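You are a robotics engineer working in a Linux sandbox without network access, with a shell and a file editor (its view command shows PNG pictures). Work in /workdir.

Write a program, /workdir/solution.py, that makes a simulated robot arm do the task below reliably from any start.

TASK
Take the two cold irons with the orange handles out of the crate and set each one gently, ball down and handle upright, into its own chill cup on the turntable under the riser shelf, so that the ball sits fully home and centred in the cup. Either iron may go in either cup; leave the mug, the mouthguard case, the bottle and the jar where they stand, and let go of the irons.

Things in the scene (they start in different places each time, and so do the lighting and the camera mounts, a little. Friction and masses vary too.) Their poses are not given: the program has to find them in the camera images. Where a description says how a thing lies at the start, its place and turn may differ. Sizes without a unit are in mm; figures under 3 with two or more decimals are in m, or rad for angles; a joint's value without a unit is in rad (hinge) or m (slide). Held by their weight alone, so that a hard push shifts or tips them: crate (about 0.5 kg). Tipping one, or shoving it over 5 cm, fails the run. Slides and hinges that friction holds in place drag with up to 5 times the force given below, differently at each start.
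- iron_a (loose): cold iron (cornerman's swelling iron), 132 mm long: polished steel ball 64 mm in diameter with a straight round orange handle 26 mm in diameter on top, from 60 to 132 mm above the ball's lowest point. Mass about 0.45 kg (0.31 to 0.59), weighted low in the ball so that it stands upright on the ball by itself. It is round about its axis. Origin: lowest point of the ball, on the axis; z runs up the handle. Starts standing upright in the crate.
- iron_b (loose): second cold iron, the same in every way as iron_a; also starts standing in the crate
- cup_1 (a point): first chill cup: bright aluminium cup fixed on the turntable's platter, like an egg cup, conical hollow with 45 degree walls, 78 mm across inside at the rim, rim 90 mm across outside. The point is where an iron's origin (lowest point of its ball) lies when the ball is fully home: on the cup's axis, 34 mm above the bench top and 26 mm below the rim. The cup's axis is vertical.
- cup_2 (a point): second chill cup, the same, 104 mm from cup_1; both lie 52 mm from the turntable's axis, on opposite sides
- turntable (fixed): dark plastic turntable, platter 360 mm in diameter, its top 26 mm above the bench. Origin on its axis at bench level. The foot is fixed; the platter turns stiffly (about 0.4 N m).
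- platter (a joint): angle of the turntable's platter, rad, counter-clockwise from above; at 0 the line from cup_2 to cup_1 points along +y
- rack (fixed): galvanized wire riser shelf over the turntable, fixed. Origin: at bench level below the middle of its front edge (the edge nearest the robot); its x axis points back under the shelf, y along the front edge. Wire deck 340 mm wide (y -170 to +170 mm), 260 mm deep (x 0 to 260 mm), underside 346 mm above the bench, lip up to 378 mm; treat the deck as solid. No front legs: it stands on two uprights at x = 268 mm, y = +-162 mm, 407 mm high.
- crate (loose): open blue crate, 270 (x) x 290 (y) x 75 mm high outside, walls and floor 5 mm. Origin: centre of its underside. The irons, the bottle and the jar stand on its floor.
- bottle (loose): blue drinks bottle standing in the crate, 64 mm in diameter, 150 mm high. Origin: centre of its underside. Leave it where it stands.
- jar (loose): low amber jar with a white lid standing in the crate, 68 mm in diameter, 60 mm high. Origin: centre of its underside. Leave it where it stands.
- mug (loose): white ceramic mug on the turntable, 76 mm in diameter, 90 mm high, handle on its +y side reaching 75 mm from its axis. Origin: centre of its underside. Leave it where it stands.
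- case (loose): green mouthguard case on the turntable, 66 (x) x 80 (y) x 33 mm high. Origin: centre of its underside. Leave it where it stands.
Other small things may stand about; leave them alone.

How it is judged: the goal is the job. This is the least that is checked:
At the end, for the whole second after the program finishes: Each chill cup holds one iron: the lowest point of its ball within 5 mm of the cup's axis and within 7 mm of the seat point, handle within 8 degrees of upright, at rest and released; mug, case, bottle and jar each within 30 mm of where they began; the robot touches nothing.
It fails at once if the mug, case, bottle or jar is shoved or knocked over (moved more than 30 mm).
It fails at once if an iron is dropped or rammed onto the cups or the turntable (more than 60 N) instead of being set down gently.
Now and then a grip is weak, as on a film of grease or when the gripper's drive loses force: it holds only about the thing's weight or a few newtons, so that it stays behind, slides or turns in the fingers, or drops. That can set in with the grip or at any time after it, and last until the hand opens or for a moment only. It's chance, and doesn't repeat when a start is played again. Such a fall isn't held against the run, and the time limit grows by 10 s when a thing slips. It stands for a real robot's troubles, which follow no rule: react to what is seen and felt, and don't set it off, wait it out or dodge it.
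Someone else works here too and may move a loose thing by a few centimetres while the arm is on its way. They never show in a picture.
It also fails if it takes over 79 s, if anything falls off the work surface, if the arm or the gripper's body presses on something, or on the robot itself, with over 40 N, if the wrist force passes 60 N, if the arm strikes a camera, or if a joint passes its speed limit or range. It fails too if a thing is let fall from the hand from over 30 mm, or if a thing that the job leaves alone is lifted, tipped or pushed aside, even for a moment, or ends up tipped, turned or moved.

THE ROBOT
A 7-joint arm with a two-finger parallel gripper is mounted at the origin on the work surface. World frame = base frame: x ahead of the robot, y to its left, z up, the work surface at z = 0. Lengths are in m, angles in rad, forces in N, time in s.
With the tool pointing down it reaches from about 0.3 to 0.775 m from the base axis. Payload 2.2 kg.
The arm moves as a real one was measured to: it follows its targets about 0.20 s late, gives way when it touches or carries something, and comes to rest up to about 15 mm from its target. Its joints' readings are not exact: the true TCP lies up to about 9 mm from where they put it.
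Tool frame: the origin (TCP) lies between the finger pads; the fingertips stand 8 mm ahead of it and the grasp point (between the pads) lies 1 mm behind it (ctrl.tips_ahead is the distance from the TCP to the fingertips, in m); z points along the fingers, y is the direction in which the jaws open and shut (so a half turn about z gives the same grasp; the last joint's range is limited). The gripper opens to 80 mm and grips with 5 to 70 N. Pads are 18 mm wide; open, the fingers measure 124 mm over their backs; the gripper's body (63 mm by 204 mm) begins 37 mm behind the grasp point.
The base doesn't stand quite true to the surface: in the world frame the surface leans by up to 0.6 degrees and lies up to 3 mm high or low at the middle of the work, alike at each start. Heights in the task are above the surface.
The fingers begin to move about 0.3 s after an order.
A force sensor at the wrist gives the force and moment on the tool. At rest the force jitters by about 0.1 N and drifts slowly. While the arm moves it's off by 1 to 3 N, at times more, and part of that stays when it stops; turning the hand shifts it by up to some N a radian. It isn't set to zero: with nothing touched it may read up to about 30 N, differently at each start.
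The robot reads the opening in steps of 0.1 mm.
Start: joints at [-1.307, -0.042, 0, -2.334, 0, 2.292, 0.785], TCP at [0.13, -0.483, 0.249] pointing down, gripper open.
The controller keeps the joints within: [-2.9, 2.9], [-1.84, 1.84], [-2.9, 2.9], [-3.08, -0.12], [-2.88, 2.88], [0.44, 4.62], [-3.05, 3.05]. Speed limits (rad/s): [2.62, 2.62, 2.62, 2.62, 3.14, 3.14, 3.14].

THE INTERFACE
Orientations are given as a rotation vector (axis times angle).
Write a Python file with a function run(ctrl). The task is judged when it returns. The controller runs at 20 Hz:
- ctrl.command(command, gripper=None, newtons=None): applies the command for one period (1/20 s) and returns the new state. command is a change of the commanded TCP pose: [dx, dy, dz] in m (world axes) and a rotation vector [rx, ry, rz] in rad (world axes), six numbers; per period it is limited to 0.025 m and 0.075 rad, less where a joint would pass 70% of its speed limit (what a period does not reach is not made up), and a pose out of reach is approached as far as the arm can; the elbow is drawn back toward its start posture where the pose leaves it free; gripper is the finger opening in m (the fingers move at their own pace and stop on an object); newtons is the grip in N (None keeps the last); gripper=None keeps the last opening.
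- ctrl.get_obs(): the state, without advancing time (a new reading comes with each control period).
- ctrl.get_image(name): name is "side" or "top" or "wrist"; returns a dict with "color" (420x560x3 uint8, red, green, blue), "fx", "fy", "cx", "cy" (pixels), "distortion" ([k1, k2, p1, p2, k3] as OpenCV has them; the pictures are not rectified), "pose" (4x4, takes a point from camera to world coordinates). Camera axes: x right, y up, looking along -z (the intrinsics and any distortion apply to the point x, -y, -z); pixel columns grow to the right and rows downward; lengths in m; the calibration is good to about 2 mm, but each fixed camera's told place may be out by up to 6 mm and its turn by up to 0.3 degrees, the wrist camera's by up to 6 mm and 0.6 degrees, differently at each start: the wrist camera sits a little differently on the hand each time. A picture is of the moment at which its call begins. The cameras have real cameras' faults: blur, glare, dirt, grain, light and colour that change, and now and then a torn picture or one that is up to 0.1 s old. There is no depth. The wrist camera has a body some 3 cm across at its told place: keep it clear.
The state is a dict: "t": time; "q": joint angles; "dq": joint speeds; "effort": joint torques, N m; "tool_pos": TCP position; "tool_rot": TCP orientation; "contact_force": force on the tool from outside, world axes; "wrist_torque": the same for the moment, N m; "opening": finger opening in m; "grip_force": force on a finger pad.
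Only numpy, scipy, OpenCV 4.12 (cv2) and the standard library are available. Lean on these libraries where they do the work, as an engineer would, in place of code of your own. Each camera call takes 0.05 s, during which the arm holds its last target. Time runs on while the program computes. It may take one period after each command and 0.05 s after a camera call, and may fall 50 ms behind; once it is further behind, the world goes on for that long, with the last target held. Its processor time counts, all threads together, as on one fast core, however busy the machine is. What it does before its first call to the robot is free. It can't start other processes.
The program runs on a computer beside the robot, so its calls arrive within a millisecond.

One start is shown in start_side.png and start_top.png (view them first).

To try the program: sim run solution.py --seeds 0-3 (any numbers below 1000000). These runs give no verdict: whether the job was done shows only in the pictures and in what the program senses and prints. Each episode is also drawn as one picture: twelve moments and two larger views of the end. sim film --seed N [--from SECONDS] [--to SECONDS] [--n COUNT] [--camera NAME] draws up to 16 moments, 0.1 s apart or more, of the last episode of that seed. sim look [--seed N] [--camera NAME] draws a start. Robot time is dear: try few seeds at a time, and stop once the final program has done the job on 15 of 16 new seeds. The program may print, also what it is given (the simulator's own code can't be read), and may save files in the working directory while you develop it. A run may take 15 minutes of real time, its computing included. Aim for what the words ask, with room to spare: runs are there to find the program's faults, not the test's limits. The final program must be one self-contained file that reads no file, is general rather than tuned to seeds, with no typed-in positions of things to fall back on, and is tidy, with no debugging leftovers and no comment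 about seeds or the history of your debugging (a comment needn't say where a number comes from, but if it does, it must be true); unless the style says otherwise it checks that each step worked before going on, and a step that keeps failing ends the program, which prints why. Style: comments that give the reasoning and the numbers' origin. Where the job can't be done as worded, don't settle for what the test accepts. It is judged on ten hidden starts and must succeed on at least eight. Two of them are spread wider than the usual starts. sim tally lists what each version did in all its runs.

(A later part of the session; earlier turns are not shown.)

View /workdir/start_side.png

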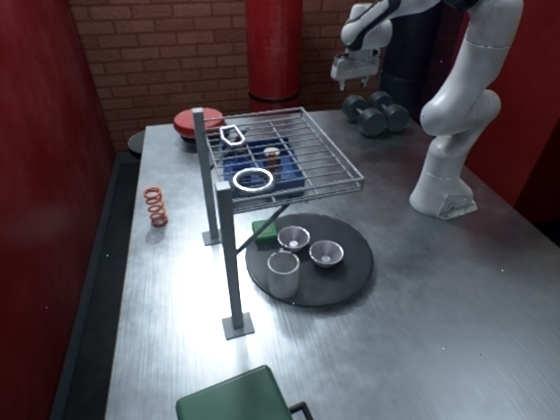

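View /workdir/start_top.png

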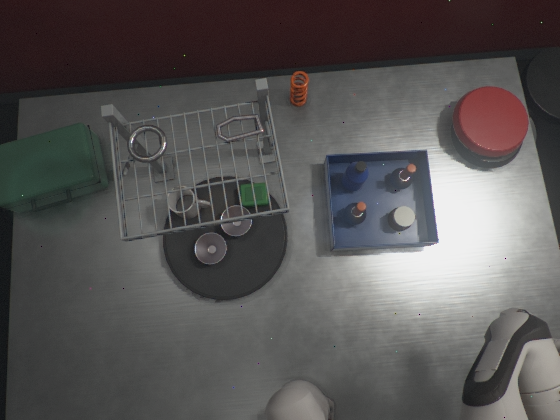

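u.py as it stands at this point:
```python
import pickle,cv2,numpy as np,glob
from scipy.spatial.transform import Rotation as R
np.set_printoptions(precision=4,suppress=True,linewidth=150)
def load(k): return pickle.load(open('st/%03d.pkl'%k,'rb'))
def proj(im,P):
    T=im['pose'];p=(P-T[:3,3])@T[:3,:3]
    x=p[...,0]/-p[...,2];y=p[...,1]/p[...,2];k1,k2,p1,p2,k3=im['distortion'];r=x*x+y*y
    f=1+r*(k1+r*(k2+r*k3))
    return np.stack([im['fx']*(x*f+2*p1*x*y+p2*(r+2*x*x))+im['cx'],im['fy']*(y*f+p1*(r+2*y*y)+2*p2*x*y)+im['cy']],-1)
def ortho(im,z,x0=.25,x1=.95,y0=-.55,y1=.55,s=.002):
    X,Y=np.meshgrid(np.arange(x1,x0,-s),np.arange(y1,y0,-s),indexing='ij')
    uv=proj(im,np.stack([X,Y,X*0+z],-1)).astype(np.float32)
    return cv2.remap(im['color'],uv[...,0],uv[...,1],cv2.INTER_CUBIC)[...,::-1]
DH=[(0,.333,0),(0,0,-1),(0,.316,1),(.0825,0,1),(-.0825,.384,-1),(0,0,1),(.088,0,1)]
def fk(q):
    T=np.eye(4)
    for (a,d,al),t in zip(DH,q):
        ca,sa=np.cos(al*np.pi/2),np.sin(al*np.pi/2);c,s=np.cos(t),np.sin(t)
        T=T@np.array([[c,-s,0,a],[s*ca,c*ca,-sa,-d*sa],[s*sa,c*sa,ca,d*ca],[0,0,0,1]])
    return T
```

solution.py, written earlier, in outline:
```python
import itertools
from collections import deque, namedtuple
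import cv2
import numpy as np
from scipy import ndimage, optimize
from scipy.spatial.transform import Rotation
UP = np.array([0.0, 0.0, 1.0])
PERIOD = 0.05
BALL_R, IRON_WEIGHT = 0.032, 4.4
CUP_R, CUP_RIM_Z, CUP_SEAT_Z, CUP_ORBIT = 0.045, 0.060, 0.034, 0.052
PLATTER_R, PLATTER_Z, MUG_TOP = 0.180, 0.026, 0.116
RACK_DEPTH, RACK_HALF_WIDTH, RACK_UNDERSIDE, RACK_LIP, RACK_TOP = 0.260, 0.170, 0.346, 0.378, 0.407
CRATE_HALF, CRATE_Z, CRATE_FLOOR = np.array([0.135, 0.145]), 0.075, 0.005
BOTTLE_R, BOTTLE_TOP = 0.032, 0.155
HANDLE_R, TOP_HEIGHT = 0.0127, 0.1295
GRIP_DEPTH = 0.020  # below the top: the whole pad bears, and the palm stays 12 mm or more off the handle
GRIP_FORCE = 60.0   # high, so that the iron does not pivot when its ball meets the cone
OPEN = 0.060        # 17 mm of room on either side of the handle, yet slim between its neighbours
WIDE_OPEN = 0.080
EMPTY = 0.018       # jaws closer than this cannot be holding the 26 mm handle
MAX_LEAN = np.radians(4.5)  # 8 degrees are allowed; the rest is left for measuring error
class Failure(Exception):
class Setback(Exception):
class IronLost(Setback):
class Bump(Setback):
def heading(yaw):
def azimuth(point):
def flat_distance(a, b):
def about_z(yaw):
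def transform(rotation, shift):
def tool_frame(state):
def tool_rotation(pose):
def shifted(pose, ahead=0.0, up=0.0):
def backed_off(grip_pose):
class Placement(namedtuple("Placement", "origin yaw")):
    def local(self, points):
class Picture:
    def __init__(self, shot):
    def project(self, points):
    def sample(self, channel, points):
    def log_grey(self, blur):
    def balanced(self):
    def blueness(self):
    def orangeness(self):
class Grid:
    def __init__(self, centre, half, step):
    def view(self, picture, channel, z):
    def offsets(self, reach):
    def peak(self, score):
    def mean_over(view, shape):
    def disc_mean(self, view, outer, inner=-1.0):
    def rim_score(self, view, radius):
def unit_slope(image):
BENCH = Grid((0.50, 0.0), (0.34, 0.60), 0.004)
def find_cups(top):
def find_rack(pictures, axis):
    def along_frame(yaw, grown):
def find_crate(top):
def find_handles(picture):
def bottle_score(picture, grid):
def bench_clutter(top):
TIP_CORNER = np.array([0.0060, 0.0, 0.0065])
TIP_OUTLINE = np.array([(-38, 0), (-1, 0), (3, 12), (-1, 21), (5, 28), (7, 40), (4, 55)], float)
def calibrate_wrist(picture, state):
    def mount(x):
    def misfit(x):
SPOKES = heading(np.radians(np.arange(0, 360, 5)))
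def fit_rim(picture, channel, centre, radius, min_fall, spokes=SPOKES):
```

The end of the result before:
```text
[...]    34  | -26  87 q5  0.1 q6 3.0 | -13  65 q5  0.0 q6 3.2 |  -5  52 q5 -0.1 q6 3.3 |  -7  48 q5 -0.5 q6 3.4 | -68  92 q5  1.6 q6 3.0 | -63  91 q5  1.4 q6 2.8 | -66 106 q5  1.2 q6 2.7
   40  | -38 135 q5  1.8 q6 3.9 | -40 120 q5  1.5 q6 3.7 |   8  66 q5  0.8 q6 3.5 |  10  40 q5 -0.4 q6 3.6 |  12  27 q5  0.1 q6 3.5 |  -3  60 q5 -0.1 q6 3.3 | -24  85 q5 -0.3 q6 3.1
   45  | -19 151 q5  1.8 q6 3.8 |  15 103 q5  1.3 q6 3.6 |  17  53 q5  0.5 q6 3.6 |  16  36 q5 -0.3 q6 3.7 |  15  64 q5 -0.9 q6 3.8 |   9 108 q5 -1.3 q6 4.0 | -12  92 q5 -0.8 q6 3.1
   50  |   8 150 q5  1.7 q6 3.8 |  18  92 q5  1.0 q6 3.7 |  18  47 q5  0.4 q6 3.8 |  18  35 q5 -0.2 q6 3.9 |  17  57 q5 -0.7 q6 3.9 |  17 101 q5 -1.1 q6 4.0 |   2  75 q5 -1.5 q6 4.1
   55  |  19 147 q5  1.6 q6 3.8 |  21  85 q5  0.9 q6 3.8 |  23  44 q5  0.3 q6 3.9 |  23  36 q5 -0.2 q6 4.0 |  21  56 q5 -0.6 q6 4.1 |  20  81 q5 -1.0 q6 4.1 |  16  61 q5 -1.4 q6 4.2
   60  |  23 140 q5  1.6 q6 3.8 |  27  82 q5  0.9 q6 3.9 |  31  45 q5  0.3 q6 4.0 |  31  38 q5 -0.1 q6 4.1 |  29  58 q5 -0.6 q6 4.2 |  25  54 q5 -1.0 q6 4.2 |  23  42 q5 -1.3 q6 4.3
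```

```bash
cd /workdir; cat > t10.py <<'E'
from u import load,pickle
from solution import *
import solution as S
np.set_printoptions(precision=2,suppress=True,linewidth=190)
d=load(2);q0=d['obs']['q']
def chain(poses,n):
    return np.concatenate([arcs(np.array(a),np.array(b),np.zeros(4),n) for a,b in zip(poses,poses[1:])],1)
def P(r,az,z,dy,t): return np.r_[r*np.cos(az),r*np.sin(az),z,az+np.radians(dy),np.radians(t)]
st=np.r_[d['obs']['tool_pos'],-1.307,0]
for name,poses in dict(
  a=lambda r,az,dy,t:[st,P(.56,az,.4,0,18),P(r-.05,az,.175,dy,t),P(r,az,.115,dy,t),P(r,az,.21,dy,t),P(.58,-az,.19,0,t)],
  b=lambda r,az,dy,t:[st,P(.56,az,.4,0,18),P(.56,az,.3,0,t),P(r-.05,az,.175,dy,t),P(r,az,.115,dy,t),P(r,az,.21,dy,t),P(.58,-az,.19,0,t)]).items():
  for t in (45,55):
   for r,az in ((.5,.35),(.68,.35),(.5,-.35),(.68,-.35)):
    for n in(12,60):
     row=''
     for dy in(-75,-45,-20,0,20,45,75):
        p=chain(poses(r,az,dy,t),n);q,f=predict(p,q0,q0);q=q[0]
        row+=' | %4.1f %.1f > %4.1f %.1f'%(q[-2*n,4],q[-2*n,5],q[-1,4],q[-1,5])
     print(name,t,r,az,n,row)
E
python3 t10.py
```

```text
a 45 0.5 0.35 12  | -0.4 2.7 > -0.9 3.8 | -0.3 3.3 > -0.8 3.8 | -0.1 3.8 > -0.8 3.7 | -0.2 3.9 > -0.3 3.6 |  2.4 2.7 >  2.5 3.1 |  1.8 2.5 >  2.6 3.1 |  1.2 2.3 >  2.7 3.1
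a 45 0.5 0.35 60  | -0.4 2.7 > -0.9 3.8 | -0.2 3.3 > -0.8 3.8 | -0.1 3.8 > -0.8 3.7 | -0.2 3.9 > -0.3 3.6 |  2.4 2.8 >  2.5 3.1 |  1.8 2.5 >  2.6 3.1 |  1.2 2.3 >  2.6 3.1
a 45 0.68 0.35 12  | -1.2 2.1 > -2.9 3.1 | -1.6 2.5 > -2.8 3.1 | -2.0 2.8 > -2.6 3.1 | -0.4 3.6 > -0.2 3.6 |  0.8 3.5 >  0.5 3.6 |  1.2 2.8 >  2.7 3.1 |  0.8 2.3 >  2.8 3.1
a 45 0.68 0.35 60  | -1.1 2.1 > -2.8 3.1 | -1.6 2.5 > -2.7 3.1 | -2.0 2.8 > -2.6 3.1 | -0.3 3.6 > -0.2 3.6 |  0.6 3.5 >  0.4 3.6 |  1.2 2.8 >  2.7 3.1 |  0.8 2.3 >  2.7 3.1
a 45 0.5 -0.35 12  | -1.4 2.0 > -2.4 3.0 | -0.6 3.3 > -0.9 3.8 | -0.2 3.8 > -0.7 3.7 | -0.2 3.9 > -0.0 3.6 |  2.4 2.7 >  2.7 3.1 |  1.8 2.5 >  2.8 3.1 |  1.2 2.2 >  2.9 3.1
a 45 0.5 -0.35 60  | -1.4 2.0 > -2.4 3.0 | -0.5 3.3 > -0.8 3.8 | -0.2 3.8 > -0.7 3.7 | -0.1 3.9 >  0.0 3.6 |  2.4 2.7 >  2.7 3.1 |  1.8 2.5 >  2.8 3.1 |  1.2 2.2 >  2.9 3.1
a 45 0.68 -0.35 12  | -1.1 2.1 > -2.7 3.1 | -1.5 2.5 > -2.6 3.1 | -2.0 2.9 > -2.5 3.1 | -0.3 3.6 > -0.0 3.6 |  2.0 3.1 >  2.7 3.1 |  1.3 2.7 >  2.8 3.1 |  0.9 2.3 >  2.9 3.1
a 45 0.68 -0.35 60  | -1.1 2.1 > -2.6 3.1 | -1.5 2.5 > -2.5 3.1 | -2.0 2.9 > -2.5 3.0 | -0.2 3.6 >  0.0 3.6 |  0.9 3.5 >  0.6 3.7 |  1.3 2.7 >  2.8 3.1 |  0.9 2.3 >  2.9 3.1
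a 55 0.5 0.35 12  | -0.4 2.6 > -0.6 4.2 | -0.1 3.4 > -0.6 4.1 |  0.1 4.0 > -0.5 4.0 | -0.1 4.2 > -0.2 3.9 |  2.5 2.5 >  3.0 2.9 |  1.9 2.3 >  3.0 2.9 |  1.3 2.1 >  3.0 2.9
a 55 0.5 0.35 60  | -0.3 2.7 > -0.6 4.2 | -0.0 3.4 > -0.6 4.1 |  0.1 4.0 > -0.5 4.0 | -0.1 4.2 > -0.2 3.9 |  2.5 2.5 >  3.0 2.9 |  1.9 2.3 >  3.0 2.9 |  1.3 2.1 >  3.0 2.9
a 55 0.68 0.35 12  | -1.3 1.9 > -3.1 2.9 | -1.8 2.3 > -3.1 2.9 | -2.3 2.6 > -3.0 2.9 | -0.2 3.9 > -0.1 3.9 |  2.4 2.8 >  3.0 2.9 |  1.6 2.6 >  3.1 2.9 |  1.0 2.2 >  3.1 2.9
a 55 0.68 0.35 60  | -1.3 1.9 > -3.1 2.9 | -1.8 2.3 > -3.1 2.9 | -2.3 2.6 > -3.0 2.9 | -0.2 3.8 > -0.1 3.9 |  2.3 2.8 >  3.0 2.9 |  1.6 2.6 >  3.0 2.9 |  1.0 2.2 >  3.1 2.9
a 55 0.5 -0.35 12  | -0.6 2.6 > -0.6 4.2 | -0.3 3.4 > -0.6 4.1 |  0.1 3.9 > -0.5 4.0 | -0.1 4.2 >  0.0 3.9 |  2.5 2.5 >  3.1 2.9 |  1.9 2.3 >  3.1 2.9 |  1.3 2.0 >  3.2 2.9
a 55 0.5 -0.35 60  | -0.5 2.6 > -0.6 4.2 | -0.2 3.4 > -0.6 4.1 |  0.1 3.9 > -0.5 4.0 | -0.1 4.2 >  0.0 3.9 |  2.5 2.5 >  3.1 2.9 |  1.9 2.3 >  3.1 2.9 |  1.3 2.0 >  3.2 2.9
a 55 0.68 -0.35 12  | -1.3 2.0 > -3.0 2.9 | -1.8 2.3 > -3.0 2.9 | -2.3 2.7 > -2.9 2.9 | -0.2 3.8 >  0.0 3.9 |  2.3 2.8 >  3.1 2.9 |  1.6 2.5 >  3.1 2.9 |  1.1 2.1 >  3.2 2.9
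a 55 0.68 -0.35 60  | -1.3 2.0 > -3.0 2.9 | -1.8 2.4 > -3.0 2.9 | -2.3 2.7 > -2.9 2.8 | -0.1 3.8 >  0.0 3.9 |  2.3 2.8 >  3.1 2.9 |  1.6 2.5 >  3.1 2.9 |  1.0 2.1 >  3.2 2.9
b 45 0.5 0.35 12  |  1.9 4.3 >  0.1 3.6 |  1.4 4.0 > -0.0 3.6 |  0.6 3.9 > -0.2 3.6 | -0.2 3.9 > -0.3 3.6 |  0.0 3.8 >  0.7 3.7 | -0.3 3.3 >  0.7 3.7 | -0.3 2.7 >  0.8 3.7
b 45 0.5 0.35 60  |  0.6 2.6 > -0.7 3.7 |  1.4 4.0 > -0.0 3.6 |  0.6 3.9 > -0.2 3.6 | -0.2 3.9 > -0.3 3.6 |  0.0 3.8 >  0.7 3.7 | -0.3 3.3 >  0.7 3.7 | -0.2 2.7 >  0.8 3.7
b 45 0.68 0.35 12  |  1.6 4.6 >  0.3 3.6 |  1.8 4.0 >  0.1 3.6 |  0.8 3.5 > -0.1 3.6 | -0.4 3.6 > -0.2 3.6 |  0.1 3.4 >  0.7 3.7 | -0.4 3.0 >  0.6 3.7 | -0.4 2.4 >  0.6 3.7
b 45 0.68 0.35 60  |  0.5 2.4 > -0.6 3.7 |  1.8 4.0 >  0.2 3.6 |  0.8 3.5 > -0.1 3.6 | -0.3 3.6 > -0.2 3.6 |  0.1 3.4 >  0.7 3.7 | -0.3 3.0 >  0.6 3.7 | -0.3 2.5 >  0.6 3.7
b 45 0.5 -0.35 12  |  1.8 4.3 >  0.3 3.6 |  1.4 4.1 >  0.3 3.6 |  0.7 3.9 >  0.2 3.6 | -0.1 3.9 >  0.0 3.6 | -0.8 4.1 > -0.1 3.6 | -0.5 3.3 >  0.7 3.7 | -0.5 2.7 >  0.7 3.7
b 45 0.5 -0.35 60  |  0.6 2.6 > -0.7 3.7 |  1.4 4.1 >  0.3 3.6 |  0.7 3.9 >  0.1 3.6 | -0.1 3.9 >  0.0 3.6 | -0.8 4.1 > -0.1 3.6 | -0.4 3.3 >  0.7 3.7 | -0.4 2.7 >  0.8 3.7
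b 45 0.68 -0.35 12  |  1.6 4.6 >  1.7 3.9 |  1.7 4.0 >  0.4 3.6 |  1.0 3.5 >  0.1 3.6 | -0.3 3.6 > -0.0 3.6 |  0.1 3.4 >  0.7 3.7 | -0.5 3.0 >  0.6 3.7 | -0.4 2.4 >  0.6 3.7
b 45 0.68 -0.35 60  |  0.5 2.4 > -0.6 3.7 |  1.7 4.0 >  0.4 3.6 |  1.0 3.5 >  0.1 3.6 | -0.2 3.6 >  0.0 3.6 | -1.2 3.7 > -0.1 3.6 | -0.4 3.0 >  0.6 3.7 | -0.4 2.4 >  0.6 3.7
b 55 0.5 0.35 12  |  2.1 4.2 > -0.1 3.9 |  1.4 3.8 > -0.2 3.9 |  0.5 4.1 > -0.2 3.9 | -0.1 4.2 > -0.2 3.9 | -0.6 4.3 > -0.1 3.9 | -1.2 4.3 > -0.1 3.9 | -1.8 4.4 > -0.1 3.9
b 55 0.5 0.35 60  |  2.1 4.2 > -0.1 3.9 |  1.4 3.9 > -0.2 3.9 |  0.5 4.1 > -0.2 3.9 | -0.1 4.2 > -0.2 3.9 | -0.6 4.3 > -0.1 3.9 | -1.3 4.2 > -0.1 3.9 | -1.8 4.4 > -0.1 3.9
b 55 0.68 0.35 12  |  1.6 4.6 >  2.1 3.9 |  1.9 3.8 > -0.1 3.9 |  0.5 3.7 > -0.2 3.9 | -0.2 3.8 > -0.1 3.9 | -0.8 3.9 > -0.1 3.9 | -1.5 4.1 > -0.1 3.9 | -1.6 4.6 > -2.2 4.0
b 55 0.68 0.35 60  |  1.6 4.6 >  2.2 4.0 |  1.9 3.8 > -0.1 3.9 |  0.5 3.7 > -0.2 3.9 | -0.2 3.8 > -0.1 3.9 | -0.8 3.9 > -0.1 3.9 | -1.5 4.1 > -0.1 3.9 | -1.6 4.6 > -0.2 3.9
b 55 0.5 -0.35 12  |  2.1 4.2 >  0.0 3.9 |  1.4 3.9 > -0.0 3.9 |  0.5 4.1 > -0.0 3.9 | -0.1 4.2 >  0.0 3.9 | -0.6 4.2 >  0.1 3.9 | -1.3 4.2 >  0.1 3.9 | -1.9 4.4 >  0.1 3.9
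b 55 0.5 -0.35 60  |  2.0 4.2 >  0.0 3.9 |  1.4 3.9 > -0.0 3.9 |  0.5 4.1 >  0.0 3.9 | -0.1 4.2 >  0.0 3.9 | -0.6 4.2 >  0.1 3.9 | -1.3 4.2 >  0.1 3.9 | -1.9 4.4 >  0.1 3.9
b 55 0.68 -0.35 12  |  1.6 4.6 >  0.2 3.9 |  1.8 3.9 >  0.1 3.9 |  0.6 3.7 > -0.0 3.9 | -0.1 3.8 >  0.0 3.9 | -0.8 3.9 >  0.1 3.9 | -1.5 4.1 >  0.0 3.9 | -1.6 4.6 > -0.1 3.9
b 55 0.68 -0.35 60  |  1.6 4.6 >  2.2 4.0 |  1.8 3.9 >  0.1 3.9 |  0.6 3.7 > -0.0 3.9 | -0.1 3.8 >  0.0 3.9 | -0.8 3.8 >  0.1 3.9 | -1.6 4.0 >  0.0 3.9 | -1.6 4.6 > -2.2 4.0
```

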